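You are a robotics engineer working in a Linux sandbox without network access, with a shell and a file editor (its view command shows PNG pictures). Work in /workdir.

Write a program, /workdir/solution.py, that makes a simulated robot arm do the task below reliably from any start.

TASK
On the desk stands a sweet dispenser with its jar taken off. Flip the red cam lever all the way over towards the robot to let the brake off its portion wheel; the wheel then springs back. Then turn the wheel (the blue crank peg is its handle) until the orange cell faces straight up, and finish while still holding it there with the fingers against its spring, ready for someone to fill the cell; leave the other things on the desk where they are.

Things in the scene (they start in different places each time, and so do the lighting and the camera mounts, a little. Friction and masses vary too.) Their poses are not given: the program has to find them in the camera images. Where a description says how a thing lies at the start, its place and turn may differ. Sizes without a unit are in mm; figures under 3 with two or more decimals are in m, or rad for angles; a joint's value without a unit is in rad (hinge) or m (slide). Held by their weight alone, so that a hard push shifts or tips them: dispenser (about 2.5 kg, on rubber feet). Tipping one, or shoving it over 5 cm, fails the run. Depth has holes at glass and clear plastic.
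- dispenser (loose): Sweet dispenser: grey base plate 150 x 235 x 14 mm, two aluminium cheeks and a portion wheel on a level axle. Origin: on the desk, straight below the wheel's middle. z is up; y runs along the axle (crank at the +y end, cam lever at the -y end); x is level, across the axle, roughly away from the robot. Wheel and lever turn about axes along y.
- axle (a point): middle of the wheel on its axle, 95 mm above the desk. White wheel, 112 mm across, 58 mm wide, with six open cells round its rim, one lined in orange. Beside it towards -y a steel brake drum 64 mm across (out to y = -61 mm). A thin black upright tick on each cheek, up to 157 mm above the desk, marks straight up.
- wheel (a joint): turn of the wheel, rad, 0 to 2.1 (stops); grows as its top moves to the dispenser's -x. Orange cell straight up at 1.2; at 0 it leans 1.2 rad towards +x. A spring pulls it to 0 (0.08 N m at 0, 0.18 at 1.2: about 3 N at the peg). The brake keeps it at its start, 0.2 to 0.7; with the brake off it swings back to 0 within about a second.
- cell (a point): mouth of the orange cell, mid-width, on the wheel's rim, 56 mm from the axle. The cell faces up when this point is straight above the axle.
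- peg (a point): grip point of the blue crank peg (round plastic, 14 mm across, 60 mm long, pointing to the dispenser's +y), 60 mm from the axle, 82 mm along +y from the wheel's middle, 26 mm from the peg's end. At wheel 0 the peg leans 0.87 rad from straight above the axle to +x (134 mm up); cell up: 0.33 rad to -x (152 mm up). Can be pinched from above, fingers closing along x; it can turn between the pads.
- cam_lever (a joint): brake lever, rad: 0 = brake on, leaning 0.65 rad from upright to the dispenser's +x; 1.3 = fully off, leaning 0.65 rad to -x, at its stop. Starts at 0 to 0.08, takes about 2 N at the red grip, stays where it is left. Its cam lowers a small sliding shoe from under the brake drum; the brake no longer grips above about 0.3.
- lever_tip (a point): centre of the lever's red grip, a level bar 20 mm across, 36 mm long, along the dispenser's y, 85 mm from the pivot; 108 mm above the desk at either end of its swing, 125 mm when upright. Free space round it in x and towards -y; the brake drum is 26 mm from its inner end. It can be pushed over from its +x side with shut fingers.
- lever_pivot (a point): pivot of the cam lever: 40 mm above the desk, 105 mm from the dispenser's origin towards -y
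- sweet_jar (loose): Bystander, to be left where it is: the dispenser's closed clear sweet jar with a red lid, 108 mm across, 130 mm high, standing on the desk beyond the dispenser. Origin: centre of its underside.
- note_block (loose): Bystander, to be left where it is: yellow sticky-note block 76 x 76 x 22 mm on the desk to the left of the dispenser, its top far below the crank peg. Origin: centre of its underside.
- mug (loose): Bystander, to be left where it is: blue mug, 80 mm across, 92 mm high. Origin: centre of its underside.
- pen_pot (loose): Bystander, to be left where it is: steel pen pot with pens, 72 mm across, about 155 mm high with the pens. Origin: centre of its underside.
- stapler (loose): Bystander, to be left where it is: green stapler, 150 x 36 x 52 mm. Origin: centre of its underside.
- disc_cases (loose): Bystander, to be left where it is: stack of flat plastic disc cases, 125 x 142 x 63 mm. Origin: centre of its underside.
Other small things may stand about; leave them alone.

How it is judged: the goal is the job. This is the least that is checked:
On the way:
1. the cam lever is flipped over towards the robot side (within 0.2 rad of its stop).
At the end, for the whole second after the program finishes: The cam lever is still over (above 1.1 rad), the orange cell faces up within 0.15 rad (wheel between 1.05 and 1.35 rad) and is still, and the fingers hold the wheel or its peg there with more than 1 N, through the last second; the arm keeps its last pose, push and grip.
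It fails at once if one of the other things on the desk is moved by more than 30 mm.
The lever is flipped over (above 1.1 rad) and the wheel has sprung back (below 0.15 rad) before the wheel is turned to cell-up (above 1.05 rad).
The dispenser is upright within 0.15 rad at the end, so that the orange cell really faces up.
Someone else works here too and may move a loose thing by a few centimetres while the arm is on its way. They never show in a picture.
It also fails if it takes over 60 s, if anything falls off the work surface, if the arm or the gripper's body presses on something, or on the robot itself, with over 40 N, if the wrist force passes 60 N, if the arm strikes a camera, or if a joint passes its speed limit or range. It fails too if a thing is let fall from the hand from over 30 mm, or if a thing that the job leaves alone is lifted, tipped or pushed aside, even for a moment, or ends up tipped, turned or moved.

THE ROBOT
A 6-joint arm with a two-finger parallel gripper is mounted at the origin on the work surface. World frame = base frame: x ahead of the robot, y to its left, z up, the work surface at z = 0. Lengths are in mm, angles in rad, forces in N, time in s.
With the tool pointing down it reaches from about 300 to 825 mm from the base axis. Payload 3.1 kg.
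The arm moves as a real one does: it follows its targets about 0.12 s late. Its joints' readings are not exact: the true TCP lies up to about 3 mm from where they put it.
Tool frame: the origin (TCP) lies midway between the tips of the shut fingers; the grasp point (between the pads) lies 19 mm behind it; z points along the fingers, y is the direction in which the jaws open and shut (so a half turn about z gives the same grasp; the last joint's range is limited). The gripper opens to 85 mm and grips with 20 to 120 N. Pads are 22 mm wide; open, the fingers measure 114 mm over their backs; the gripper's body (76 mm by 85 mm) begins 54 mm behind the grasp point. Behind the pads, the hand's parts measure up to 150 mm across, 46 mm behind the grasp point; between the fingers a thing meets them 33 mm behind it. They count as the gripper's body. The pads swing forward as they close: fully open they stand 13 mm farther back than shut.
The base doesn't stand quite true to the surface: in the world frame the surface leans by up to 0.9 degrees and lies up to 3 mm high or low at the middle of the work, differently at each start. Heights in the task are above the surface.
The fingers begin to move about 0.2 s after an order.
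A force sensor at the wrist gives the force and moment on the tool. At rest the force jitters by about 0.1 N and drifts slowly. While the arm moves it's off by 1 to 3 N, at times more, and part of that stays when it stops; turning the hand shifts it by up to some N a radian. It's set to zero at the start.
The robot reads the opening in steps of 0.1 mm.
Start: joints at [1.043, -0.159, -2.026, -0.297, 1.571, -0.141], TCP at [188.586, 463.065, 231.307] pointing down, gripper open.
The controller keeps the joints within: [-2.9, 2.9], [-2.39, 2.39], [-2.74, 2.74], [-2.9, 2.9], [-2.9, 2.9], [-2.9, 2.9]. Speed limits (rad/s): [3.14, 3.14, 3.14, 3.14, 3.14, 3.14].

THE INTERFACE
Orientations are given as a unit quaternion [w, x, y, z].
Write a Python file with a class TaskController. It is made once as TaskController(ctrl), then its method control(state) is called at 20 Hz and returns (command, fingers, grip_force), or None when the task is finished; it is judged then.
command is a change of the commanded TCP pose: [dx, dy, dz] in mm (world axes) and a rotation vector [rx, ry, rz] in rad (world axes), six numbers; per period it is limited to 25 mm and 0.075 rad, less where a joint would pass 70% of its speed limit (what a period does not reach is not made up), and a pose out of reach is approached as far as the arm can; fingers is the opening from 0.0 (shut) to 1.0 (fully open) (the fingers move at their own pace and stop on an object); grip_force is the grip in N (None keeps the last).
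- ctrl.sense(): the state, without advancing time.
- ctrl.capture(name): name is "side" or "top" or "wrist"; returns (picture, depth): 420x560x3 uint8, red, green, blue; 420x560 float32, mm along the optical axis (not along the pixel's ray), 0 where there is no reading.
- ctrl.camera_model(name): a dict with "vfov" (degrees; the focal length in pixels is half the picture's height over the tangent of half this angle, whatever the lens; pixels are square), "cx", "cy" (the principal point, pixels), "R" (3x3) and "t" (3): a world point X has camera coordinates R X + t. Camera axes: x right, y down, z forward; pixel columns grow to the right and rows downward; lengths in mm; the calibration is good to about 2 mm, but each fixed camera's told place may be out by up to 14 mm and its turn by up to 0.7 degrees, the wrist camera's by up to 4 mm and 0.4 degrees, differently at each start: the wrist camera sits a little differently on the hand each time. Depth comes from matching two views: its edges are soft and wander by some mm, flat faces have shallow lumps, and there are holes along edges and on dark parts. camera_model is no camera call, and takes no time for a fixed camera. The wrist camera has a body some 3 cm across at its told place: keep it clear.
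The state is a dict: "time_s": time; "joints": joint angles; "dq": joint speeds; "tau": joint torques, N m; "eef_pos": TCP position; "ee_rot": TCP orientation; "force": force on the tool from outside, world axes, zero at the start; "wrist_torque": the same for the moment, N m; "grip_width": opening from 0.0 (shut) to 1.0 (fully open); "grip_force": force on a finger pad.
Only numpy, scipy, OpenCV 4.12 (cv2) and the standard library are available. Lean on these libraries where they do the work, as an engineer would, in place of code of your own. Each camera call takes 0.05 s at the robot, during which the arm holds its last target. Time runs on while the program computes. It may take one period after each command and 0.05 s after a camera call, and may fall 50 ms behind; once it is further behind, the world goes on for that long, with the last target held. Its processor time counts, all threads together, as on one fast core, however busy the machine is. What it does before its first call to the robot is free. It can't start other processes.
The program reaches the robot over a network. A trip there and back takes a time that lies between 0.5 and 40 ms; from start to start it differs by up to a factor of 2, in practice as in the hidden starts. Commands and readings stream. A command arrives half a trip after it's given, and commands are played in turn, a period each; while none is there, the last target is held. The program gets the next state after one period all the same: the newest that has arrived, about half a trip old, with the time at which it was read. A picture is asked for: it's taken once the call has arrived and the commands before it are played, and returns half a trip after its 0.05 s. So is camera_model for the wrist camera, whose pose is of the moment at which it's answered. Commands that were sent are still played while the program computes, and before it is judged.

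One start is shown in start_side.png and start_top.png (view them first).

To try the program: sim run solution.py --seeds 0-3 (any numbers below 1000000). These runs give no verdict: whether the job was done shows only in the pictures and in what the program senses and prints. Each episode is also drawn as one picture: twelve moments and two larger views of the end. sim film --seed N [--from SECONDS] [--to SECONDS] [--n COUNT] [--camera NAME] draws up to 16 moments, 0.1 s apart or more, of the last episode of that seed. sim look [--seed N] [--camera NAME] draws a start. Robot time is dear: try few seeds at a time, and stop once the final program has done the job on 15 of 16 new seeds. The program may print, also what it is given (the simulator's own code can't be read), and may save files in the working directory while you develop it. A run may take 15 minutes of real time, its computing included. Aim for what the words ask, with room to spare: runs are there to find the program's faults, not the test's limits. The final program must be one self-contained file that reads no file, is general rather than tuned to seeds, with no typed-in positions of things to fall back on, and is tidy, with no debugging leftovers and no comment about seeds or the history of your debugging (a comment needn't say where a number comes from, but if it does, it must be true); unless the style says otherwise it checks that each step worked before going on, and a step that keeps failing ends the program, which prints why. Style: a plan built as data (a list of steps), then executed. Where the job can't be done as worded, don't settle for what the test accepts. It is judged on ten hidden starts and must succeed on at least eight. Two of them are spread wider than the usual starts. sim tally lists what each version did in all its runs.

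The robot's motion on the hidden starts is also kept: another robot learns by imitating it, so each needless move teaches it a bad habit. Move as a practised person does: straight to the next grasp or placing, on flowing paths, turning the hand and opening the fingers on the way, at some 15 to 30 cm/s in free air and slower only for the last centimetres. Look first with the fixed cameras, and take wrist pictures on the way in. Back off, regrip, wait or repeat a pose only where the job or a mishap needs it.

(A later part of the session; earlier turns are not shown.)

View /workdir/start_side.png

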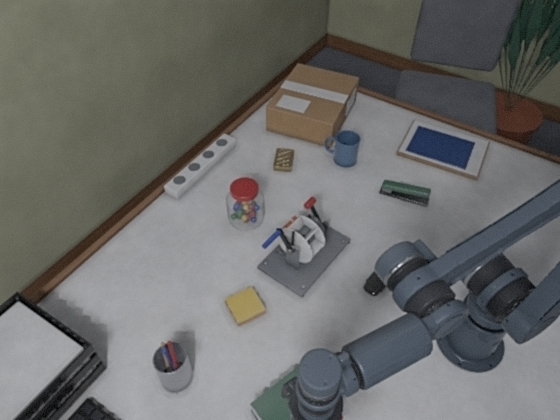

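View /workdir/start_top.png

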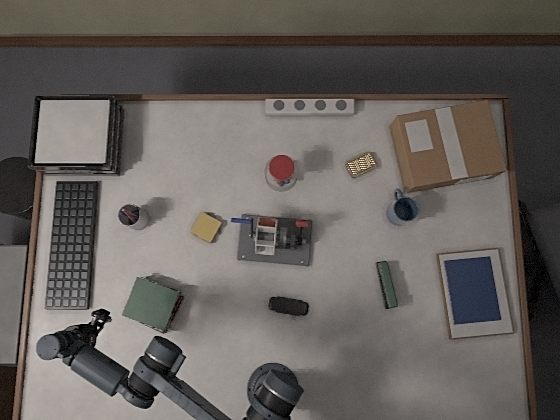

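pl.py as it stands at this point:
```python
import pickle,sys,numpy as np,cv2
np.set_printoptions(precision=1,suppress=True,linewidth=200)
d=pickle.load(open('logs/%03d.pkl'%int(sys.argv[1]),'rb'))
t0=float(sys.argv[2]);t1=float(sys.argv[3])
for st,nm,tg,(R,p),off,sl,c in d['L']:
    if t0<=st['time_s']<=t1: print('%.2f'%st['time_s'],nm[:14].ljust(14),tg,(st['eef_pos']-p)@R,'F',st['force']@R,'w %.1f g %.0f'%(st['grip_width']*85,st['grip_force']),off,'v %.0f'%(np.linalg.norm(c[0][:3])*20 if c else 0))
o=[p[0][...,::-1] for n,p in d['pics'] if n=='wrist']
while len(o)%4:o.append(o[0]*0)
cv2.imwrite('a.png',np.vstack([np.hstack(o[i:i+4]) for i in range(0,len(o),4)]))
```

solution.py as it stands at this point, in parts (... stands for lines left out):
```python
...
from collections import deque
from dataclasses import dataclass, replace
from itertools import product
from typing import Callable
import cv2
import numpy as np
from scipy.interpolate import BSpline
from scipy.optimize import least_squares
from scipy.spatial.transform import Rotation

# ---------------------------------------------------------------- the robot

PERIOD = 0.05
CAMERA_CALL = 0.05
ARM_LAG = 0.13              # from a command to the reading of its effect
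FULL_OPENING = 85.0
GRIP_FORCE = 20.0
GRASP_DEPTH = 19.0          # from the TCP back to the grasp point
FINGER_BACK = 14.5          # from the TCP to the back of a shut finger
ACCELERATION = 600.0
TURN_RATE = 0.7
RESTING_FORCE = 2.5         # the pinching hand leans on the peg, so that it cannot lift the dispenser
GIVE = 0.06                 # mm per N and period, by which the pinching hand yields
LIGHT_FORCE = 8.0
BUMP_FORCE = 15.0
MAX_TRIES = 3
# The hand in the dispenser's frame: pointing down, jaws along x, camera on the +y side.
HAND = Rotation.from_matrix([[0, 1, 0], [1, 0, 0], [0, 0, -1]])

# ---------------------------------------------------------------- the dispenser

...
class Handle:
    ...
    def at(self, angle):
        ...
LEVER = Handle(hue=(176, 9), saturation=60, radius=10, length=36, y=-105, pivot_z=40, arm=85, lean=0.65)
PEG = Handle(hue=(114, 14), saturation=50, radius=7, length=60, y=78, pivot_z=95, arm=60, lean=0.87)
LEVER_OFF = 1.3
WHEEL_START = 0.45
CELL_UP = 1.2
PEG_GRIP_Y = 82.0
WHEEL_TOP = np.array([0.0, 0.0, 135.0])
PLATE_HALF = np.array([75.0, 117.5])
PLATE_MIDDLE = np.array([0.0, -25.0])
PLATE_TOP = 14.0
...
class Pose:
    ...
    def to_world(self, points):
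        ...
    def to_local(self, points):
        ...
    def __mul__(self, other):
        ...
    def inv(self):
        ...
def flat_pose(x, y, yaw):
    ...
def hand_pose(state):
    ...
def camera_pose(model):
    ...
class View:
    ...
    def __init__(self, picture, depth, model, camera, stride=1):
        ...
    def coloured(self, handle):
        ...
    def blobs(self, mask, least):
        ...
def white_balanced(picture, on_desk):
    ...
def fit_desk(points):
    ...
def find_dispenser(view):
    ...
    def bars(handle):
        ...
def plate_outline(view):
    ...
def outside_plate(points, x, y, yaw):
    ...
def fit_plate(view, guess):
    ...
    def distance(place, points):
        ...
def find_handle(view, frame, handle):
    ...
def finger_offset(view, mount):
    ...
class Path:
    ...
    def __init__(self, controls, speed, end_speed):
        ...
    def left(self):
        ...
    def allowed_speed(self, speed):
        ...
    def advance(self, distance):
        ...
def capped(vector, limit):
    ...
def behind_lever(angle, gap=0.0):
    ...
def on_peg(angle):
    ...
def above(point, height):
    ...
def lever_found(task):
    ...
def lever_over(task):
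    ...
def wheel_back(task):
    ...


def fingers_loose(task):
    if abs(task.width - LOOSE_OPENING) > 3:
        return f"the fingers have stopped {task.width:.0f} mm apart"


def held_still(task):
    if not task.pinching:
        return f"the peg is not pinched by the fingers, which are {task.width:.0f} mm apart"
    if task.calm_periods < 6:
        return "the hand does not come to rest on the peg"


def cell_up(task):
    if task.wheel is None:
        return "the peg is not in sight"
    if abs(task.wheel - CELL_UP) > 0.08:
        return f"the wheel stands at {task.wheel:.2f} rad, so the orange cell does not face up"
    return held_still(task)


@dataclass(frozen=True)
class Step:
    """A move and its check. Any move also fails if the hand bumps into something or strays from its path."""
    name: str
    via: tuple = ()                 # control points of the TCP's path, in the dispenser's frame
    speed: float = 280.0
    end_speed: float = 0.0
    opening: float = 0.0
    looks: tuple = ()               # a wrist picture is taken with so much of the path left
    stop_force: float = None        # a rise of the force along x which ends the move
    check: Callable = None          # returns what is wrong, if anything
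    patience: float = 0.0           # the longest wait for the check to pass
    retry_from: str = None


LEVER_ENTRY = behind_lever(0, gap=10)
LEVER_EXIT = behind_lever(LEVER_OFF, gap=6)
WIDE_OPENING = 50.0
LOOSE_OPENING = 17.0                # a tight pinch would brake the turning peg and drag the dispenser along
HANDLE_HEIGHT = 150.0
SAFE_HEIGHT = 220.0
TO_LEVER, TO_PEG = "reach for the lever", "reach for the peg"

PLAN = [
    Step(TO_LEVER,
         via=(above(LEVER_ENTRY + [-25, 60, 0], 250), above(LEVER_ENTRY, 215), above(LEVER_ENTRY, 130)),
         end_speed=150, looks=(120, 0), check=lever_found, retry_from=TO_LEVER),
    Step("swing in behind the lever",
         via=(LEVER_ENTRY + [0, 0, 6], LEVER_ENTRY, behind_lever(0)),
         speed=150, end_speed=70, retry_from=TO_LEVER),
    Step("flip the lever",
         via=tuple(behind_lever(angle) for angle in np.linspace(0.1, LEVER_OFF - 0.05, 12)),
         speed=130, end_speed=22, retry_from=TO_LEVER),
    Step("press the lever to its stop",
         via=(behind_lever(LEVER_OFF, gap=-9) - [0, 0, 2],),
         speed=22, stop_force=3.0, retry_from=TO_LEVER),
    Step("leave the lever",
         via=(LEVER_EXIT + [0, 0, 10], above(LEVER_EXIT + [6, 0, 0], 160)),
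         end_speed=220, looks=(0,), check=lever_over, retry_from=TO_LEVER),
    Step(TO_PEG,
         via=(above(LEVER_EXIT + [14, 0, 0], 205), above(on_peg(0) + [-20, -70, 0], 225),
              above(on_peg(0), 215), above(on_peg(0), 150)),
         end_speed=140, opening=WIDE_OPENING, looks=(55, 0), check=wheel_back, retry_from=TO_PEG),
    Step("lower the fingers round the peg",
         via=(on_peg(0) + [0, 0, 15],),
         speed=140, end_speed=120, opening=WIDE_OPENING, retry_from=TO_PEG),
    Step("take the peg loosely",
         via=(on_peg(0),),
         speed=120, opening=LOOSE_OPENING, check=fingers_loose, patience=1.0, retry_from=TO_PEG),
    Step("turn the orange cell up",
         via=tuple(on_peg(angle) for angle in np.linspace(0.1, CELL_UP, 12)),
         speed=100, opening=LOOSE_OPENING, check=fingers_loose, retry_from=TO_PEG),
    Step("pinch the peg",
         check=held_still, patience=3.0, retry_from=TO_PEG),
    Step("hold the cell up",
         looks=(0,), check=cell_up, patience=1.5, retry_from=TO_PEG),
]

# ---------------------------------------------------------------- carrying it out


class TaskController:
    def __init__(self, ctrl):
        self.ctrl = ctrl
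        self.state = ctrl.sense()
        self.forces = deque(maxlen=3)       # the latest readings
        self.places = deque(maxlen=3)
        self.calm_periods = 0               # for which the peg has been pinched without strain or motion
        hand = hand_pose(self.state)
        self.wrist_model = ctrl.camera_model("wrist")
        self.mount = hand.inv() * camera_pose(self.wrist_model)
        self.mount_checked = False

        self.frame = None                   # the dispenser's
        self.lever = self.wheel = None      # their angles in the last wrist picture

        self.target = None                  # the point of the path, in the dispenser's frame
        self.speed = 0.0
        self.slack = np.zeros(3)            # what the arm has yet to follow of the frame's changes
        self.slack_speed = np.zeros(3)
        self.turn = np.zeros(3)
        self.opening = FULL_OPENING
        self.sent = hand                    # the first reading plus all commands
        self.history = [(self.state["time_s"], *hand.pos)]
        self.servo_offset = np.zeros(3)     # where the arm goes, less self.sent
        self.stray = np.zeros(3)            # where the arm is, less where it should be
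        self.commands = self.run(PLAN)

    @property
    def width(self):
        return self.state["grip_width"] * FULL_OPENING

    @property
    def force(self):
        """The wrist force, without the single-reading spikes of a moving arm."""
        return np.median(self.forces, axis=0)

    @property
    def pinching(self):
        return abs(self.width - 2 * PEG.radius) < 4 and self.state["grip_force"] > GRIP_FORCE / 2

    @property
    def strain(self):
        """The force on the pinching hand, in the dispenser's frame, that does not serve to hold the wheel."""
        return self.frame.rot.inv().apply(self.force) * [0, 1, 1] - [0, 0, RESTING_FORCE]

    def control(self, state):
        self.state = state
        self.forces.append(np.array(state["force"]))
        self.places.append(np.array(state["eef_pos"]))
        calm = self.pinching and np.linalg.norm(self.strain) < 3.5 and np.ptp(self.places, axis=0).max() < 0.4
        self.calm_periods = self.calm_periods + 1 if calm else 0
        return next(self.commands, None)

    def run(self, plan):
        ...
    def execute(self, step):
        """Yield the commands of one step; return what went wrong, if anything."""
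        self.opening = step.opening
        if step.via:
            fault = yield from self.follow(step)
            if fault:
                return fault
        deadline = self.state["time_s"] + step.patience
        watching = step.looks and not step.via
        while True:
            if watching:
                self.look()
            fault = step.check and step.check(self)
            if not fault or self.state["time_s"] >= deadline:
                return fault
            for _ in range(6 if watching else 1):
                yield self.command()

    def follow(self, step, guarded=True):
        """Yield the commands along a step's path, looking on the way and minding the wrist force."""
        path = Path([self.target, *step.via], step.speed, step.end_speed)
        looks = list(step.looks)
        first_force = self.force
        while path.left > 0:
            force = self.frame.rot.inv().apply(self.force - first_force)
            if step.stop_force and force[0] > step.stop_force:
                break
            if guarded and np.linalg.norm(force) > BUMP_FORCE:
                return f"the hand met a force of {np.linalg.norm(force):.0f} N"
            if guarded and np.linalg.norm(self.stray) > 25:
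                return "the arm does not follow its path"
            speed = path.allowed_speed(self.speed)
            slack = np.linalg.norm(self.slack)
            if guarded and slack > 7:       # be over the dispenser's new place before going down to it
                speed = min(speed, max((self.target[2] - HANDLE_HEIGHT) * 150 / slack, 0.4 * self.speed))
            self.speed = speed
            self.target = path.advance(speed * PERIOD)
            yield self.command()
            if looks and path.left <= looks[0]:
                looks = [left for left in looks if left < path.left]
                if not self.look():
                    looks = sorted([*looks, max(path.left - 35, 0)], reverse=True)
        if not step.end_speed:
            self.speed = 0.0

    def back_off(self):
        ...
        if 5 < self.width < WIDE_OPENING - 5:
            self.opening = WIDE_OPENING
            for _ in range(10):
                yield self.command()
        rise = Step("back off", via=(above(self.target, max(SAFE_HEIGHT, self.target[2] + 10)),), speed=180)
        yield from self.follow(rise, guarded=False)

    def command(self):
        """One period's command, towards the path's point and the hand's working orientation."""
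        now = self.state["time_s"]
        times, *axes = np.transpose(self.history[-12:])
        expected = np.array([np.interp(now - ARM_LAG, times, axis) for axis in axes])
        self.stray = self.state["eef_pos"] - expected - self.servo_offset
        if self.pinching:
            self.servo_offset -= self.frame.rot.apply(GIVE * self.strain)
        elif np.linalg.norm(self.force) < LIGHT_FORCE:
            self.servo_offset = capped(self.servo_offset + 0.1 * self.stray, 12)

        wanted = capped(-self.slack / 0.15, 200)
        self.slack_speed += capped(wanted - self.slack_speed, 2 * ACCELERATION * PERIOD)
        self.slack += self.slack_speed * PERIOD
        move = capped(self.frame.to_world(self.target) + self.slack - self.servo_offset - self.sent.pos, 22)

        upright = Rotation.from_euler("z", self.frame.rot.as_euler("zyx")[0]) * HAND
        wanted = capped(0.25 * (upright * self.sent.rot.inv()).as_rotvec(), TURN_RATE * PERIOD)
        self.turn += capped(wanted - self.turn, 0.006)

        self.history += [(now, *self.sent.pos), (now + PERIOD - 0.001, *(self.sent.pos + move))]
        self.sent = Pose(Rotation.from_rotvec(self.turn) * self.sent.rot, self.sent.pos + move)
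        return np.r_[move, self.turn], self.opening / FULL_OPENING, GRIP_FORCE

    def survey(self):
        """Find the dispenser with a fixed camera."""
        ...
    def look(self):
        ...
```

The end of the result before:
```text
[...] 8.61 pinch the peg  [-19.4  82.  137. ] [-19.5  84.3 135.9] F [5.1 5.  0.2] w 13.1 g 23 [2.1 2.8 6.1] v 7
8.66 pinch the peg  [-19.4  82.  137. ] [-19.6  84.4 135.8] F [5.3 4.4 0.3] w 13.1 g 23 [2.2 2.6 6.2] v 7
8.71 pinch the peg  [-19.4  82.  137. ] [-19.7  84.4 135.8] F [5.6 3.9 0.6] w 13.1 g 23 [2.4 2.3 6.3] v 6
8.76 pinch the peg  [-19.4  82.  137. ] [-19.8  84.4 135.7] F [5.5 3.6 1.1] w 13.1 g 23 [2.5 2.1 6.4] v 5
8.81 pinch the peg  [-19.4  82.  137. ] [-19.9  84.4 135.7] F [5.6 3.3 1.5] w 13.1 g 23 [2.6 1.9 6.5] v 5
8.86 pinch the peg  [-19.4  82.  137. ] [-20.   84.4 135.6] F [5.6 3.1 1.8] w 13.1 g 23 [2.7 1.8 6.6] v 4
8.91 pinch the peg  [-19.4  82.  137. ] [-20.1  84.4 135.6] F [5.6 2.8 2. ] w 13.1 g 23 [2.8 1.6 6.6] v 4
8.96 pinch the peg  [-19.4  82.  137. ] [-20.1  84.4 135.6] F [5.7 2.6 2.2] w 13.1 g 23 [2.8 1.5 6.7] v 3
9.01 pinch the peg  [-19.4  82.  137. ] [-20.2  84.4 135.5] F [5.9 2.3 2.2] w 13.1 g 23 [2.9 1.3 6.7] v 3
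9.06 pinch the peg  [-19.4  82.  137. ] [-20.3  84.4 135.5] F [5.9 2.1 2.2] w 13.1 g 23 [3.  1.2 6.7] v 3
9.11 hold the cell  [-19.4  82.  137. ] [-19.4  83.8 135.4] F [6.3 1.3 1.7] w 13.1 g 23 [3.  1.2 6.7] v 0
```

```bash
cd /workdir; python3 - <<'E'
s=open('solution.py').read()
def rep(a,b):
    global s
    assert s.count(a)==1,a
    s=s.replace(a,b)
def cut(a,b,new):
    global s
    i=s.index(a);j=s.index(b,i);s=s[:i]+new+s[j:]
cut("RESTING_FORCE = ","BUMP_FORCE","LIFT_FORCE = 5.0            # the most that the hand may pull upwards on the peg\n")
rep("PERIOD = 0.05\n","HOME = np.array([188.586, 463.065, 231.307])    # the TCP's commanded place at the start\nPERIOD = 0.05\n")
cut("    @property\n    def strain","    def control","")
cut("        calm = self.pinching","        return next(","")
cut("        self.places = deque(maxlen=3)","        hand = hand_pose","        self.places = deque(maxlen=6)\n")
rep('''    if task.calm_periods < 6:
        return "the hand does not come to rest on the peg"
''','''    if task.force[2] < -LIFT_FORCE:
        return "the hand pulls the peg upwards"
    if np.ptp(task.places, axis=0).max() > 0.4:
        return "the hand does not come to rest"
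    return peg_held(task)
''')
cut("def held_still","    if task.force[2]",'''def peg_held(task):
    if not task.pinching:
        return f"the peg is not pinched by the fingers, which are {task.width:.0f} mm apart"


def held_still(task):
''')
rep('''    check: Callable = None ''','''    relax: float = None             # first command the y and z that the hand has, and so much lower
    check: Callable = None ''')
rep('''         check=held_still, patience=3.0, retry_from=TO_PEG),
''','''         relax=1.0, check=peg_held, patience=1.0, retry_from=TO_PEG),
    Step("come to rest",
         relax=0.3, check=held_still, patience=2.5, retry_from=TO_PEG),
''')
rep('''        if step.via:
            fault = yield''','''        if step.relax is not None:          # else the servo would work off its last error against the peg
            here = self.frame.to_local(self.state["eef_pos"] - self.slack)
            self.target = np.array([self.target[0], here[1], here[2] - step.relax])
        if step.via:
            fault = yield''')
cut("        self.sent = hand  ","        self.commands = ",'''        at_home = np.linalg.norm(hand.pos - HOME) < 15
        self.sent = Pose(hand.rot, HOME if at_home else hand.pos)       # the commanded pose
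        self.history = [(self.state["time_s"], *self.sent.pos)]
        self.shortfall = np.zeros(3)        # motion that the arm's limits have cut from the commands
        self.stray = np.zeros(3)            # where the arm is, less where it should be
''')
cut('''        self.stray = self.state["eef_pos"] - expected''',"        wanted = capped(-self.slack",'''        self.stray = self.state["eef_pos"] - expected + self.shortfall
        if self.pinching and self.force[2] < -LIFT_FORCE:
            self.target = self.target - [0, 0, 0.3]
        elif np.linalg.norm(self.force) < 8:
            beyond_play = self.stray - capped(self.stray, 7 + 0.05 * self.speed)
            self.shortfall = capped(self.shortfall - 0.2 * beyond_play, 40)

''')
rep("self.slack - self.servo_offset - self.sent.pos","self.slack + self.shortfall - self.sent.pos")
open('solution.py','w').write(s)
t=open('tail.txt').read().replace("s.servo_offset","s.shortfall").replace("'mount',s.mount.pos.round(1)","'short',s.shortfall.round(2)");open('tail.txt','w').write(t)
E
cat solution.py tail.txt post.txt > dev.py; sim run dev.py --seeds 1,6,14,12 | tee o.txt | grep -v "reach for"; for k in $(grep -o "log [0-9]*" o.txt | cut -c5- | head -2); do echo; python3 pl.py $k 6.9 12 ; done
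```

```text
seed 1: ran (11.23 s)
  peaks (forces smoothed over 0.04 s; joint_speed as a share of its limit): {'wrist_N': 8.33, 'joint_speed': 0.39}
  printed:
    survey [647. 172.   0.] [0.   0.   0.05]
    5.11 leave the lever tgt [ -15. -105.  160.] frame [654.4 147.3  -2. ] [-0.007  0.01   0.125] lev 1.286 wh None
    8.42 hold the cell up tgt [-19.  82. 133.] frame [655.7 147.8  -0.8] [-0.006  0.009  0.132] lev None wh 1.188
    Done: the brake is off and the wheel is held at 1.19 rad.
    log 152 short [0. 0. 0.] force [1.9 0.7 3.4] grip 23.0 13.1
    8.82 hold the cell up tgt [-19.  82. 133.] frame [655.6 147.9  -0.8] [-0.006  0.009  0.13 ] lev None wh 1.191
      post [-0.02 -0.   -0.01] [1.9 0.4 3.7] 23.1
    9.18 hold the cell up tgt [-19.  82. 133.] frame [655.6 147.8  -0.9] [-0.005  0.009  0.13 ] lev None wh 1.19
      post [-0.05 -0.   -0.04] [2.  0.4 3.9] 23.1
    9.53 hold the cell up tgt [-19.  82. 133.] frame [655.7 147.8  -0.8] [-0.006  0.009  0.132] lev None wh 1.189
      post [-0.05 -0.01 -0.04] [1.9 0.3 4. ] 23.1
    9.88 hold the cell up tgt [-19.  82. 133.] frame [655.7 147.9  -0.8] [-0.006  0.009  0.131] lev None wh 1.191
      post [-0.06 -0.   -0.04] [1.9 0.4 4.1] 23.1
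seed 6: ran (11.23 s)
  peaks (forces smoothed over 0.04 s; joint_speed as a share of its limit): {'wrist_N': 7.78, 'joint_speed': 0.24}
  printed:
    survey [512.  71.   0.] [ 0.    0.   -0.24]
    5.11 leave the lever tgt [ -15. -105.  158.] frame [524.3  75.7   6.2] [-0.006  0.01  -0.298] lev 1.291 wh None
    8.42 hold the cell up tgt [-19.  80. 135.] frame [525.6  75.5   7. ] [-0.004  0.009 -0.282] lev None wh 1.185
    Done: the brake is off and the wheel is held at 1.18 rad.
    log 857 short [0.09 0.04 0.14] force [ 2.4 -0.2  2.1] grip 23.1 12.9
    8.82 hold the cell up tgt [-19.  80. 135.] frame [525.4  75.7   7.1] [-0.004  0.009 -0.286] lev None wh 1.177
      post [ 0.13 -0.02  0.05] [ 2.3 -0.1  2. ] 23.1
    9.18 hold the cell up tgt [-19.  80. 135.] frame [525.3  75.6   7. ] [-0.004  0.009 -0.287] lev None wh 1.178
      post [ 0.13 -0.03  0.04] [ 2.3 -0.3  2. ] 23.2
    9.53 hold the cell up tgt [-19.  80. 135.] frame [525.4  75.6   7.1] [-0.004  0.009 -0.286] lev None wh 1.18
      post [ 0.12 -0.03  0.04] [ 2.3 -0.3  2. ] 23.2
    9.88 hold the cell up tgt [-19.  80. 135.] frame [525.5  75.6   7. ] [-0.004  0.009 -0.285] lev None wh 1.182
      post [ 0.22 -0.06  0.09] [ 2.2 -0.6  1.4] 23.1
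seed 14: ran (11.17 s)
  peaks (forces smoothed over 0.04 s; joint_speed as a share of its limit): {'wrist_N': 7.65, 'joint_speed': 0.41}
  printed:
    survey [529.  33.   0.] [0.   0.   0.49]
    5.16 leave the lever tgt [ -15. -105.  159.] frame [532.1  19.4  -0.6] [-0.012 -0.004  0.506] lev 1.284 wh None
    8.36 hold the cell up tgt [-19.  81. 137.] frame [533.8  19.9   0.6] [-0.012 -0.005  0.515] lev None wh 1.177
    Done: the brake is off and the wheel is held at 1.18 rad.
    log 132 short [0. 0. 0.] force [3.2 0.4 2.5] grip 23.1 12.9
    8.77 hold the cell up tgt [-19.  81. 137.] frame [533.5  19.6   0.7] [-0.012 -0.006  0.512] lev None wh 1.181
      post [-0.31 -0.18 -0.15] [3.4 0.5 3.3] 23.2
    9.12 hold the cell up tgt [-19.  81. 137.] frame [533.6  19.9   0.7] [-0.012 -0.006  0.514] lev None wh 1.18
      post [-0.34 -0.18 -0.17] [3.2 0.4 3.6] 23.2
    9.47 hold the cell up tgt [-19.  81. 137.] frame [533.6  19.8   0.7] [-0.012 -0.005  0.514] lev None wh 1.182
      post [-0.35 -0.2  -0.18] [3.2 0.6 4. ] 23.2
    9.82 hold the cell up tgt [-19.  81. 137.] frame [533.6  19.8   0.6] [-0.012 -0.005  0.515] lev None wh 1.183
      post [-0.39 -0.26 -0.2 ] [2.7 1.4 4.3] 23.2
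seed 12: ran (11.07 s)
  peaks (forces smoothed over 0.04 s; joint_speed as a share of its limit): {'wrist_N': 7.02, 'joint_speed': 0.23}
  printed:
    survey [580. 113.   0.] [ 0.    0.   -0.47]
    5.01 leave the lever tgt [ -15. -105.  160.] frame [577.  105.3   2.6] [-0.01  -0.012 -0.411] lev 1.281 wh None
    8.26 hold the cell up tgt [-19.  81. 136.] frame [576.4 105.1   2.9] [-0.008 -0.013 -0.397] lev None wh 1.183
    Done: the brake is off and the wheel is held at 1.18 rad.
    log 481 short [0. 0. 0.] force [ 2.6 -1.3  1. ] grip 23.0 12.9
    8.67 hold the cell up tgt [-19.  81. 136.] frame [576.3 105.1   2.9] [-0.008 -0.013 -0.398] lev None wh 1.18
      post [ 0.12 -0.03  0.03] [ 1.8 -1.7  0.7] 23.0
    9.02 hold the cell up tgt [-19.  81. 136.] frame [576.4 104.9   2.9] [-0.008 -0.013 -0.395] lev None wh 1.177
      post [ 0.15 -0.04  0.04] [ 1.8 -1.7  0.8] 23.0
    9.37 hold the cell up tgt [-19.  81. 136.] frame [576.4 105.    2.9] [-0.008 -0.013 -0.396] lev None wh 1.177
      post [ 0.16 -0.05  0.05] [ 1.8 -1.8  0.5] 23.0
    9.72 hold the cell up tgt [-19.  81. 136.] frame [576.7 105.    2.9] [-0.008 -0.013 -0.394] lev None wh 1.18
      post [ 0.17 -0.05  0.06] [ 1.8 -1.9  0.6] 23.0
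seed 1 drawn, picture: /workdir/pics/film_34_1.png
seed 6 drawn, picture: /workdir/pics/film_34_6.png
seed 12 drawn, picture: /workdir/pics/film_34_12.png
seed 14 drawn, picture: /workdir/pics/film_34_14.png
4 run

6.92 take the peg l [ 45.9  82.  110.5] [ 45.8  84.2 112.1] F [-0.2  0.5 -0.4] w 29.4 g 0 [0. 0. 0.] v 0
6.97 take the peg l [ 45.9  82.  110.5] [ 45.9  84.1 111.8] F [0.2 0.1 0.2] w 21.8 g 0 [0. 0. 0.] v 0
7.02 turn the orang [ 44.9  82.  111.7] [ 45.9  84.3 111.6] F [0.3 0.2 0.1] w 17.2 g 0 [0. 0. 0.] v 30
7.07 turn the orang [ 43.  82. 114.] [ 45.8  84.4 111.5] F [0.4 0.1 0.1] w 17.1 g 0 [0. 0. 0.] v 60
7.12 turn the orang [ 40.   82.  117.3] [ 45.5  84.2 111.1] F [0.2 0.6 0.8] w 17.1 g 0 [0. 0. 0.] v 90
7.17 turn the orang [ 36.4  82.  120.8] [ 44.4  84.4 109.8] F [5.7 1.6 4.3] w 17.1 g 3 [0. 0. 0.] v 100
7.22 turn the orang [ 32.6  82.  124.1] [ 43.2  84.4 111.6] F [6.4 1.2 1.2] w 17.1 g 3 [0. 0. 0.] v 100
7.27 turn the orang [ 28.6  82.  127. ] [ 41.   84.4 114.3] F [6.2 0.4 1.1] w 17.1 g 3 [0. 0. 0.] v 100
7.32 turn the orang [ 24.4  82.  129.7] [ 38.2  84.4 117.6] F [4.9 1.1 0.9] w 17.1 g 3 [0. 0. 0.] v 100
7.37 turn the orang [ 19.9  82.  132. ] [ 34.7  84.5 120.9] F [4.6 1.2 1.8] w 17.1 g 2 [0. 0. 0.] v 100
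7.42 turn the orang [ 15.4  82.  134. ] [ 30.9  84.5 124.1] F [5.2 1.1 1.5] w 17.1 g 2 [0. 0. 0.] v 100
7.47 turn the orang [ 10.6  82.  135.6] [ 26.8  84.5 127.1] F [5.6 1.2 2.7] w 17.1 g 2 [0. 0. 0.] v 100
7.52 turn the orang [  5.8  82.  136.8] [ 22.5  84.4 129.7] F [5.1 3.5 2.8] w 17.1 g 3 [0. 0. 0.] v 100
7.57 turn the orang [  0.9  82.  137.7] [ 17.9  84.4 132. ] F [5.1 4.3 3.4] w 17.1 g 3 [0. 0. 0.] v 100
7.62 turn the orang [ -4.1  82.  138.1] [ 13.   84.1 133.8] F [5.2 4.4 3.9] w 17.1 g 3 [0. 0. 0.] v 100
7.67 turn the orang [ -9.1  82.  138.1] [  8.1  83.7 135.1] F [4.8 2.5 4. ] w 17.1 g 2 [0. 0. 0.] v 100
7.72 turn the orang [-14.   82.  137.8] [  3.1  83.4 135.9] F [5.  3.  4.3] w 17.1 g 2 [0. 0. 0.] v 97
7.77 turn the orang [-17.   82.  137.3] [ -1.8  83.3 136.5] F [4.5 2.1 4.6] w 17.1 g 2 [0. 0. 0.] v 61
7.82 turn the orang [-18.7  82.  137.1] [ -6.7  83.1 136.6] F [3.3 2.7 5. ] w 17.1 g 2 [0. 0. 0.] v 34
7.87 turn the orang [-19.4  82.  137. ] [-11.1  83.  136.3] F [3.  2.1 3.5] w 17.1 g 2 [0. 0. 0.] v 15
7.92 turn the orang [-19.4  82.  137. ] [-14.6  82.9 135.8] F [2.5 1.3 3.6] w 17.1 g 2 [0. 0. 0.] v 1
7.97 pinch the peg  [-19.4  82.8 134.4] [-17.   82.8 135.4] F [3.3 1.8 2.7] w 17.1 g 2 [0. 0. 0.] v 54
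8.02 pinch the peg  [-19.4  82.8 134.4] [-18.4  82.7 135.1] F [2.6 2.3 2.5] w 17.1 g 1 [0. 0. 0.] v 0
8.07 pinch the peg  [-19.4  82.8 134.4] [-18.8  82.6 134.8] F [2.5 1.7 2.8] w 17.1 g 1 [0. 0. 0.] v 0
8.12 pinch the peg  [-19.4  82.8 134.4] [-19.1  82.5 134. ] F [2.8 0.7 2.5] w 17.1 g 1 [0. 0. 0.] v 0
8.17 pinch the peg  [-19.4  82.8 134.4] [-19.3  82.4 133.8] F [2.7 0.3 2.4] w 17.1 g 1 [0. 0. 0.] v 0
8.22 come to rest   [-19.4  82.4 133.2] [-19.4  82.4 133.5] F [2.1 0.7 3.5] w 13.1 g 23 [0. 0. 0.] v 24
8.27 come to rest   [-19.4  82.4 133.2] [-19.4  82.4 133.6] F [2.9 0.3 2.2] w 13.1 g 23 [0. 0. 0.] v 0
8.32 come to rest   [-19.4  82.4 133.2] [-19.3  82.4 133.6] F [2.4 0.5 2.1] w 13.1 g 23 [0. 0. 0.] v 0
8.37 come to rest   [-19.4  82.4 133.2] [-19.3  82.4 133.6] F [2.  0.5 3.1] w 13.1 g 23 [0. 0. 0.] v 0
8.42 hold the cell  [-19.4  82.4 133.2] [-19.1  81.1 133.3] F [1.9 0.5 3.4] w 13.1 g 23 [0. 0. 0.] v 0

6.92 take the peg l [ 45.9  82.  110.5] [ 43.9  86.8 113.2] F [ 0.1 -0.1 -0.4] w 29.4 g 0 [0.1 0.  0.1] v 0
6.97 take the peg l [ 45.9  82.  110.5] [ 44.4  86.  112.6] F [ 0.4 -0.1  0. ] w 21.8 g 0 [0.1 0.  0.1] v 0
7.02 turn the orang [ 44.9  82.  111.7] [ 44.8  85.3 112.2] F [ 0.2 -0.2 -0.1] w 17.2 g 0 [0.1 0.  0.1] v 30
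7.07 turn the orang [ 43.  82. 114.] [ 45.1  84.6 111.9] F [ 0.2  0.2 -0.1] w 17.1 g 0 [0.1 0.  0.1] v 60
7.12 turn the orang [ 40.   82.  117.3] [ 45.1  84.  111.6] F [ 0.3 -0.   0.1] w 17.1 g 0 [0.1 0.  0.1] v 90
7.17 turn the orang [ 36.4  82.  120.8] [ 44.5  83.5 110.9] F [ 1.  -0.  -0.6] w 17.1 g 0 [0.1 0.  0.1] v 100
7.22 turn the orang [ 32.6  82.  124.1] [ 42.9  83.1 111.7] F [ 4.6  1.9 -2. ] w 17.1 g 2 [0.1 0.  0.1] v 100
7.27 turn the orang [ 28.6  82.  127. ] [ 40.5  83.1 114.9] F [ 2.4  2.8 -1.6] w 17.1 g 1 [0.1 0.  0.1] v 100
7.32 turn the orang [ 24.4  82.  129.7] [ 37.7  82.  118.4] F [ 2.9  2.3 -0.9] w 17.1 g 1 [0.1 0.  0.1] v 100
7.37 turn the orang [ 19.9  82.  132. ] [ 34.4  81.3 122.1] F [ 3.2  1.7 -0.9] w 17.1 g 1 [0.1 0.  0.1] v 100
7.42 turn the orang [ 15.4  82.  134. ] [ 30.4  81.2 125.5] F [ 3.   2.7 -0.9] w 17.1 g 1 [0.1 0.  0.1] v 100
7.47 turn the orang [ 10.6  82.  135.6] [ 26.2  81.2 128.6] F [ 3.8  1.2 -1.3] w 17.1 g 1 [0.1 0.  0.1] v 100
7.52 turn the orang [  5.8  82.  136.8] [ 21.7  81.2 131.4] F [ 3.7  0.9 -2. ] w 17.1 g 2 [0.1 0.  0.1] v 100
7.57 turn the orang [  0.9  82.  137.7] [ 17.1  81.3 133.7] F [ 3.6  0.3 -1.2] w 17.1 g 2 [0.1 0.  0.1] v 100
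7.62 turn the orang [ -4.1  82.  138.1] [ 12.4  81.3 135.7] F [ 4.1  0.8 -1.4] w 17.1 g 2 [0.1 0.  0.1] v 100
7.67 turn the orang [ -9.1  82.  138.1] [  7.6  81.3 137.3] F [ 4.5  1.7 -0.2] w 17.1 g 2 [0.1 0.  0.1] v 100
7.72 turn the orang [-14.   82.  137.8] [  2.8  81.3 138.4] F [4.4 1.3 1.1] w 17.1 g 2 [0.1 0.  0.1] v 97
7.77 turn the orang [-17.   82.  137.3] [ -2.1  81.4 139.2] F [4.7 1.4 2.3] w 17.1 g 2 [0.1 0.  0.1] v 61
7.82 turn the orang [-18.7  82.  137.1] [ -7.2  81.3 139.5] F [4.4 1.4 3.2] w 17.1 g 2 [0.1 0.  0.1] v 34
7.87 turn the orang [-19.4  82.  137. ] [-11.9  80.9 138.8] F [3.7 1.1 3.7] w 17.1 g 2 [0.1 0.  0.1] v 15
7.92 turn the orang [-19.4  82.  137. ] [-15.5  80.5 137.7] F [3.1 0.5 2.4] w 17.1 g 2 [0.1 0.  0.1] v 1
7.97 pinch the peg  [-19.4  80.4 136. ] [-17.7  80.4 137. ] F [ 3.  -0.   2.2] w 17.1 g 1 [0.1 0.  0.1] v 37
8.02 pinch the peg  [-19.4  80.4 136. ] [-18.7  80.4 136.8] F [ 3.  -0.3  2. ] w 17.1 g 1 [0.1 0.  0.1] v 0
8.07 pinch the peg  [-19.4  80.4 136. ] [-19.2  80.4 136.5] F [3.  0.3 1.8] w 17.1 g 1 [0.1 0.  0.1] v 0
8.12 pinch the peg  [-19.4  80.4 136. ] [-19.5  80.2 136.1] F [2.8 0.6 1.9] w 17.1 g 1 [0.1 0.  0.1] v 0
8.17 pinch the peg  [-19.4  80.4 136. ] [-19.7  80.1 135.8] F [2.9 0.6 1.9] w 17.1 g 1 [0.1 0.  0.1] v 0
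8.22 come to rest   [-19.4  80.1 135.3] [-19.7  80.1 135.6] F [2.6 1.1 2.4] w 12.9 g 23 [0.1 0.  0.1] v 16
8.27 come to rest   [-19.4  80.1 135.3] [-19.6  80.1 135.7] F [3.1 0.8 1.5] w 12.9 g 23 [0.1 0.  0.1] v 0
8.32 come to rest   [-19.4  80.1 135.3] [-19.6  80.1 135.7] F [2.8 0.6 1.7] w 12.9 g 23 [0.1 0.  0.1] v 0
8.37 come to rest   [-19.4  80.1 135.3] [-19.6  80.1 135.6] F [ 2.4 -0.1  2.1] w 12.9 g 23 [0.1 0.  0.1] v 0
8.42 hold the cell  [-19.4  80.1 135.3] [-18.5  78.9 135.6] F [2.4 0.4 2.2] w 12.9 g 23 [0.1 0.  0.1] v 0
```

```bash
cd /workdir; python3 - <<'E'
s=open('solution.py').read()
def rep(a,b):
    global s
    assert s.count(a)==1,a
    s=s.replace(a,b)
rep("LIFT_FORCE = 5.0 ","CONTACT_FORCE = 8.0\nLIFT_FORCE = 5.0 ")
rep("np.linalg.norm(self.force) < 8:","np.linalg.norm(self.force) < CONTACT_FORCE:")
rep('''        now = self.state["time_s"]
        times, *axes = np.transpose(self.history[-12:])
        expected = np.array([np.interp(now - ARM_LAG, times, axis) for axis in axes])
''','''        self.mind_arm()

@@''')
a=s.index("@@");b=s.index("        wanted = capped(-self.slack")
body=s[a+2:b];s=s[:a]+s[b:]
rep("    def command(self):",'''    def mind_arm(self):
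        """Compare the arm with its commands; ease a pull on the peg, and make up for motion that was cut."""
        times, *axes = np.transpose(self.history[-12:])
        expected = np.array([np.interp(self.state["time_s"] - ARM_LAG, times, axis) for axis in axes])
'''+body+"    def command(self):")
rep("        self.history += [(now","        now = self.state[\"time_s\"]\n        self.history += [(now")
rep("# first command the y and z that the hand has, and so much lower","# first reset the target's y and z to the hand's own, z less this")
open('solution.py','w').write(s)
E
sed -n '1,35p;/^# -* the plan/,$p' solution.py; python3 -m pyflakes solution.py; sim run solution.py --seeds 100-107
```

```text
"""Let off the sweet dispenser's brake, then turn and hold its wheel with the orange cell up.

The job is the list PLAN, written in the dispenser's frame. A fixed camera finds that frame
roughly; wrist pictures taken on the way refine it and measure the lever and the wheel.
Lengths are in mm, angles in rad, forces in N, times in s.
"""
from collections import deque
from dataclasses import dataclass, replace
from itertools import product
from typing import Callable

import cv2
import numpy as np
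from scipy.interpolate import BSpline
from scipy.optimize import least_squares
from scipy.spatial.transform import Rotation

# ---------------------------------------------------------------- the robot

HOME = np.array([188.586, 463.065, 231.307])    # the TCP's commanded place at the start
PERIOD = 0.05
CAMERA_CALL = 0.05
ARM_LAG = 0.13              # from a command to the reading of its effect
FULL_OPENING = 85.0
GRIP_FORCE = 20.0
GRASP_DEPTH = 19.0          # from the TCP back to the grasp point
FINGER_BACK = 14.5          # from the TCP to the back of a shut finger
ACCELERATION = 600.0
TURN_RATE = 0.7
CONTACT_FORCE = 8.0
LIFT_FORCE = 5.0            # the most that the hand may pull upwards on the peg
BUMP_FORCE = 15.0
MAX_TRIES = 3
# The hand in the dispenser's frame: pointing down, jaws along x, camera on the +y side.
HAND = Rotation.from_matrix([[0, 1, 0], [1, 0, 0], [0, 0, -1]])
# ---------------------------------------------------------------- the plan


def behind_lever(angle, gap=0.0):
    """The TCP with the back of the shut fingers against the lever's grip, which rolls towards their tips."""
    return LEVER.at(angle) + [LEVER.radius + FINGER_BACK + gap, 0, 5 * angle - 18]


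def on_peg(angle):
    """The TCP with the peg between the pads; it rolls along the pushing pad, past the grasp point."""
    return PEG.at(angle) + [0, PEG_GRIP_Y - PEG.y, PEG.radius * (angle - CELL_UP / 2) - GRASP_DEPTH]


def above(point, height):
    return np.array([point[0], point[1], height])


def lever_found(task):
    if task.lever is None:
        return "the lever is not in sight"


def lever_over(task):
    if task.lever is not None and task.lever < LEVER_OFF - 0.1:
        return f"the lever stands at {task.lever:.2f} rad, short of its stop"
    return lever_found(task)


def wheel_back(task):
    if task.wheel is None:
        return "the peg is not in sight"
    if task.wheel > 0.14:
        return f"the wheel stands at {task.wheel:.2f} rad and has not sprung back"


def fingers_loose(task):
    if abs(task.width - LOOSE_OPENING) > 3:
        return f"the fingers have stopped {task.width:.0f} mm apart"


def peg_held(task):
    if not task.pinching:
        return f"the peg is not pinched by the fingers, which are {task.width:.0f} mm apart"


def held_still(task):
    if task.force[2] < -LIFT_FORCE:
        return "the hand pulls the peg upwards"
    if np.ptp(task.places, axis=0).max() > 0.4:
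        return "the hand does not come to rest"
    return peg_held(task)


def cell_up(task):
    if task.wheel is None:
        return "the peg is not in sight"
    if abs(task.wheel - CELL_UP) > 0.08:
        return f"the wheel stands at {task.wheel:.2f} rad, so the orange cell does not face up"
    return held_still(task)


@dataclass(frozen=True)
class Step:
    """A move and its check. Any move also fails if the hand bumps into something or strays from its path."""
    name: str
    via: tuple = ()                 # control points of the TCP's path, in the dispenser's frame
    speed: float = 280.0
    end_speed: float = 0.0
    opening: float = 0.0
    looks: tuple = ()               # a wrist picture is taken with so much of the path left
    stop_force: float = None        # a rise of the force along x which ends the move
    relax: float = None             # first reset the target's y and z to the hand's own, z less this
    check: Callable = None          # returns what is wrong, if anything
    patience: float = 0.0           # the longest wait for the check to pass
    retry_from: str = None


LEVER_ENTRY = behind_lever(0, gap=10)
LEVER_EXIT = behind_lever(LEVER_OFF, gap=6)
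WIDE_OPENING = 50.0
LOOSE_OPENING = 17.0                # a tight pinch would brake the turning peg and drag the dispenser along
HANDLE_HEIGHT = 150.0
SAFE_HEIGHT = 220.0
TO_LEVER, TO_PEG = "reach for the lever", "reach for the peg"

PLAN = [
    Step(TO_LEVER,
         via=(above(LEVER_ENTRY + [-25, 60, 0], 250), above(LEVER_ENTRY, 215), above(LEVER_ENTRY, 130)),
         end_speed=150, looks=(120, 0), check=lever_found, retry_from=TO_LEVER),
    Step("swing in behind the lever",
         via=(LEVER_ENTRY + [0, 0, 6], LEVER_ENTRY, behind_lever(0)),
         speed=150, end_speed=70, retry_from=TO_LEVER),
    Step("flip the lever",
         via=tuple(behind_lever(angle) for angle in np.linspace(0.1, LEVER_OFF - 0.05, 12)),
         speed=130, end_speed=22, retry_from=TO_LEVER),
    Step("press the lever to its stop",
         via=(behind_lever(LEVER_OFF, gap=-9) - [0, 0, 2],),
         speed=22, stop_force=3.0, retry_from=TO_LEVER),
    Step("leave the lever",
         via=(LEVER_EXIT + [0, 0, 10], above(LEVER_EXIT + [6, 0, 0], 160)),
         end_speed=220, looks=(0,), check=lever_over, retry_from=TO_LEVER),
    Step(TO_PEG,
         via=(above(LEVER_EXIT + [14, 0, 0], 205), above(on_peg(0) + [-20, -70, 0], 225),
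              above(on_peg(0), 215), above(on_peg(0), 150)),
         end_speed=140, opening=WIDE_OPENING, looks=(55, 0), check=wheel_back, retry_from=TO_PEG),
    Step("lower the fingers round the peg",
         via=(on_peg(0) + [0, 0, 15],),
         speed=140, end_speed=120, opening=WIDE_OPENING, retry_from=TO_PEG),
    Step("take the peg loosely",
         via=(on_peg(0),),
         speed=120, opening=LOOSE_OPENING, check=fingers_loose, patience=1.0, retry_from=TO_PEG),
    Step("turn the orange cell up",
         via=tuple(on_peg(angle) for angle in np.linspace(0.1, CELL_UP, 12)),
         speed=100, opening=LOOSE_OPENING, check=fingers_loose, retry_from=TO_PEG),
    Step("pinch the peg",
         relax=1.0, check=peg_held, patience=1.0, retry_from=TO_PEG),
    Step("come to rest",
         relax=0.3, check=held_still, patience=2.5, retry_from=TO_PEG),
    Step("hold the cell up",
         looks=(0,), check=cell_up, patience=1.5, retry_from=TO_PEG),
]

# ---------------------------------------------------------------- carrying it out


class TaskController:
    def __init__(self, ctrl):
        self.ctrl = ctrl
        self.state = ctrl.sense()
        self.forces = deque(maxlen=3)       # the latest readings
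        self.places = deque(maxlen=6)
        hand = hand_pose(self.state)
        self.wrist_model = ctrl.camera_model("wrist")
        self.mount = hand.inv() * camera_pose(self.wrist_model)
        self.mount_checked = False

        self.frame = None                   # the dispenser's
        self.lever = self.wheel = None      # their angles in the last wrist picture

        self.target = None                  # the point of the path, in the dispenser's frame
        self.speed = 0.0
        self.slack = np.zeros(3)            # what the arm has yet to follow of the frame's changes
        self.slack_speed = np.zeros(3)
        self.turn = np.zeros(3)
        self.opening = FULL_OPENING
        at_home = np.linalg.norm(hand.pos - HOME) < 15
        self.sent = Pose(hand.rot, HOME if at_home else hand.pos)       # the commanded pose
        self.history = [(self.state["time_s"], *self.sent.pos)]
        self.shortfall = np.zeros(3)        # motion that the arm's limits have cut from the commands
        self.stray = np.zeros(3)            # where the arm is, less where it should be
        self.commands = self.run(PLAN)

    @property
    def width(self):
        return self.state["grip_width"] * FULL_OPENING

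    @property
    def force(self):
        """The wrist force, without the single-reading spikes of a moving arm."""
        return np.median(self.forces, axis=0)

    @property
    def pinching(self):
        return abs(self.width - 2 * PEG.radius) < 4 and self.state["grip_force"] > GRIP_FORCE / 2

    def control(self, state):
        self.state = state
        self.forces.append(np.array(state["force"]))
        self.places.append(np.array(state["eef_pos"]))
        return next(self.commands, None)

    def run(self, plan):
        """Yield the commands of a plan. After a failed step, back off and go on from its retry step."""
        if not self.survey():
            print("Giving up: no fixed camera shows the dispenser.")
            return
        names = [step.name for step in plan]
        failures = dict.fromkeys(names, 0)
        index, fault = 0, None
        while index < len(plan):
            step = plan[index]
            if fault:                       # the hand is already high up: only the descent is needed
                step = replace(step, via=step.via[-2:])
            fault = yield from self.execute(step)
            if not fault:
                index += 1
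                continue
            print(f"Failed to {step.name}: {fault}.")
            failures[step.name] += 1
            yield from self.back_off()
            if failures[step.name] == MAX_TRIES:
                print(f"Giving up: {MAX_TRIES} tries to {step.name} have failed.")
                return
            index = names.index(step.retry_from)
        print(f"Done: the brake is off and the wheel is held at {self.wheel:.2f} rad.")

    def execute(self, step):
        """Yield the commands of one step; return what went wrong, if anything."""
        self.opening = step.opening
        if step.relax is not None:          # else the servo would work off its last error against the peg
            here = self.frame.to_local(self.state["eef_pos"] - self.slack)
            self.target = np.array([self.target[0], here[1], here[2] - step.relax])
        if step.via:
            fault = yield from self.follow(step)
            if fault:
                return fault
        deadline = self.state["time_s"] + step.patience
        watching = step.looks and not step.via
        while True:
            if watching:
                self.look()
            fault = step.check and step.check(self)
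            if not fault or self.state["time_s"] >= deadline:
                return fault
            for _ in range(6 if watching else 1):
                yield self.command()

    def follow(self, step, guarded=True):
        """Yield the commands along a step's path, looking on the way and minding the wrist force."""
        path = Path([self.target, *step.via], step.speed, step.end_speed)
        looks = list(step.looks)
        first_force = self.force
        while path.left > 0:
            force = self.frame.rot.inv().apply(self.force - first_force)
            if step.stop_force and force[0] > step.stop_force:
                break
            if guarded and np.linalg.norm(force) > BUMP_FORCE:
                return f"the hand met a force of {np.linalg.norm(force):.0f} N"
            if guarded and np.linalg.norm(self.stray) > 25:
                return "the arm does not follow its path"
            speed = path.allowed_speed(self.speed)
            slack = np.linalg.norm(self.slack)
            if guarded and slack > 7:       # be over the dispenser's new place before going down to it
                speed = min(speed, max((self.target[2] - HANDLE_HEIGHT) * 150 / slack, 0.4 * self.speed))
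            self.speed = speed
            self.target = path.advance(speed * PERIOD)
            yield self.command()
            if looks and path.left <= looks[0]:
                looks = [left for left in looks if left < path.left]
                if not self.look():
                    looks = sorted([*looks, max(path.left - 35, 0)], reverse=True)
        if not step.end_speed:
            self.speed = 0.0

    def back_off(self):
        """Let go of what is held and rise clear of the dispenser."""
        self.speed = 0.0
        if 5 < self.width < WIDE_OPENING - 5:
            self.opening = WIDE_OPENING
            for _ in range(10):
                yield self.command()
        rise = Step("back off", via=(above(self.target, max(SAFE_HEIGHT, self.target[2] + 10)),), speed=180)
        yield from self.follow(rise, guarded=False)

    def mind_arm(self):
        """Compare the arm with its commands; ease a pull on the peg, and make up for motion that was cut."""
        times, *axes = np.transpose(self.history[-12:])
        expected = np.array([np.interp(self.state["time_s"] - ARM_LAG, times, axis) for axis in axes])
        self.stray = self.state["eef_pos"] - expected + self.shortfall
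        if self.pinching and self.force[2] < -LIFT_FORCE:
            self.target = self.target - [0, 0, 0.3]
        elif np.linalg.norm(self.force) < CONTACT_FORCE:
            beyond_play = self.stray - capped(self.stray, 7 + 0.05 * self.speed)
            self.shortfall = capped(self.shortfall - 0.2 * beyond_play, 40)

    def command(self):
        """One period's command, towards the path's point and the hand's working orientation."""
        self.mind_arm()

        wanted = capped(-self.slack / 0.15, 200)
        self.slack_speed += capped(wanted - self.slack_speed, 2 * ACCELERATION * PERIOD)
        self.slack += self.slack_speed * PERIOD
        move = capped(self.frame.to_world(self.target) + self.slack + self.shortfall - self.sent.pos, 22)

        upright = Rotation.from_euler("z", self.frame.rot.as_euler("zyx")[0]) * HAND
        wanted = capped(0.25 * (upright * self.sent.rot.inv()).as_rotvec(), TURN_RATE * PERIOD)
        self.turn += capped(wanted - self.turn, 0.006)

        now = self.state["time_s"]
        self.history += [(now, *self.sent.pos), (now + PERIOD - 0.001, *(self.sent.pos + move))]
        self.sent = Pose(Rotation.from_rotvec(self.turn) * self.sent.rot, self.sent.pos + move)
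        return np.r_[move, self.turn], self.opening / FULL_OPENING, GRIP_FORCE

    def survey(self):
        """Find the dispenser with a fixed camera."""
        for name in ("top", "side") * MAX_TRIES:
            model = self.ctrl.camera_model(name)
            self.frame = find_dispenser(View(*self.ctrl.capture(name), model, camera_pose(model)))
            if self.frame is not None:
                self.target = self.frame.to_local(self.sent.pos)
                return True
        return False

    def look(self):
        """Measure the dispenser's frame, the lever and the wheel in a wrist picture; False if it shows none."""
        before = self.state
        picture, depth = self.ctrl.capture("wrist")
        self.state = self.ctrl.sense()
        share = np.clip(1 - CAMERA_CALL / max(self.state["time_s"] - before["time_s"], CAMERA_CALL), 0, 1)
        first, last = hand_pose(before), hand_pose(self.state)
        hand = Pose(Rotation.concatenate([first.rot, last.rot]).mean([1 - share, share]),
                    first.pos + share * (last.pos - first.pos))
        view = View(picture, depth, self.wrist_model, hand * self.mount, stride=2)

        self.lever = self.wheel = None
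        frame = fit_plate(view, self.frame)
        if frame is not None:
            self.lever, self.wheel = find_handle(view, frame, LEVER), find_handle(view, frame, PEG)
        seen = self.lever is not None or self.wheel is not None
        if seen:
            self.slack += self.frame.to_world(self.target) - frame.to_world(self.target)
            self.frame = frame
        if not self.mount_checked and self.state["grip_width"] < 0.02:
            self.mount = Pose(self.mount.rot, self.mount.pos - [0, finger_offset(view, self.mount), 0])
            self.mount_checked = True
        return seen
seed 100: ran (9.67 s)
  peaks (forces smoothed over 0.04 s; joint_speed as a share of its limit): {'wrist_N': 8.64, 'joint_speed': 0.24}
  printed:
    Done: the brake is off and the wheel is held at 1.19 rad.
seed 101: ran (9.86 s)
  peaks (forces smoothed over 0.04 s; joint_speed as a share of its limit): {'wrist_N': 6.87, 'joint_speed': 0.22}
  printed:
    Done: the brake is off and the wheel is held at 1.18 rad.
seed 102: ran (9.82 s)
  peaks (forces smoothed over 0.04 s; joint_speed as a share of its limit): {'wrist_N': 7.3, 'joint_speed': 0.23}
  printed:
    Done: the brake is off and the wheel is held at 1.18 rad.
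seed 103: ran (9.81 s)
  peaks (forces smoothed over 0.04 s; joint_speed as a share of its limit): {'wrist_N': 6.8, 'joint_speed': 0.4}
  printed:
    Done: the brake is off and the wheel is held at 1.18 rad.
seed 104: ran (10.07 s)
  peaks (forces smoothed over 0.04 s; joint_speed as a share of its limit): {'wrist_N': 7.46, 'joint_speed': 0.26}
  printed:
    Done: the brake is off and the wheel is held at 1.19 rad.
seed 105: ran (9.96 s)
  peaks (forces smoothed over 0.04 s; joint_speed as a share of its limit): {'wrist_N': 7.78, 'joint_speed': 0.36}
  printed:
    Done: the brake is off and the wheel is held at 1.18 rad.
seed 106: ran (9.77 s)
  peaks (forces smoothed over 0.04 s; joint_speed as a share of its limit): {'wrist_N': 9.02, 'joint_speed': 0.26}
  printed:
    Done: the brake is off and the wheel is held at 1.19 rad.
seed 107: ran (9.76 s)
  peaks (forces smoothed over 0.04 s; joint_speed as a share of its limit): {'wrist_N': 7.89, 'joint_speed': 0.36}
  printed:
    Done: the brake is off and the wheel is held at 1.17 rad.
seed 100 drawn, picture: /workdir/pics/film_42_100.png
seed 101 drawn, picture: /workdir/pics/film_42_101.png
seed 102 drawn, picture: /workdir/pics/film_42_102.png
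seed 103 drawn, picture: /workdir/pics/film_42_103.png
seed 104 drawn, picture: /workdir/pics/film_42_104.png
seed 105 drawn, picture: /workdir/pics/film_42_105.png
seed 106 drawn, picture: /workdir/pics/film_42_106.png
seed 107 drawn, picture: /workdir/pics/film_42_107.png
8 run
```

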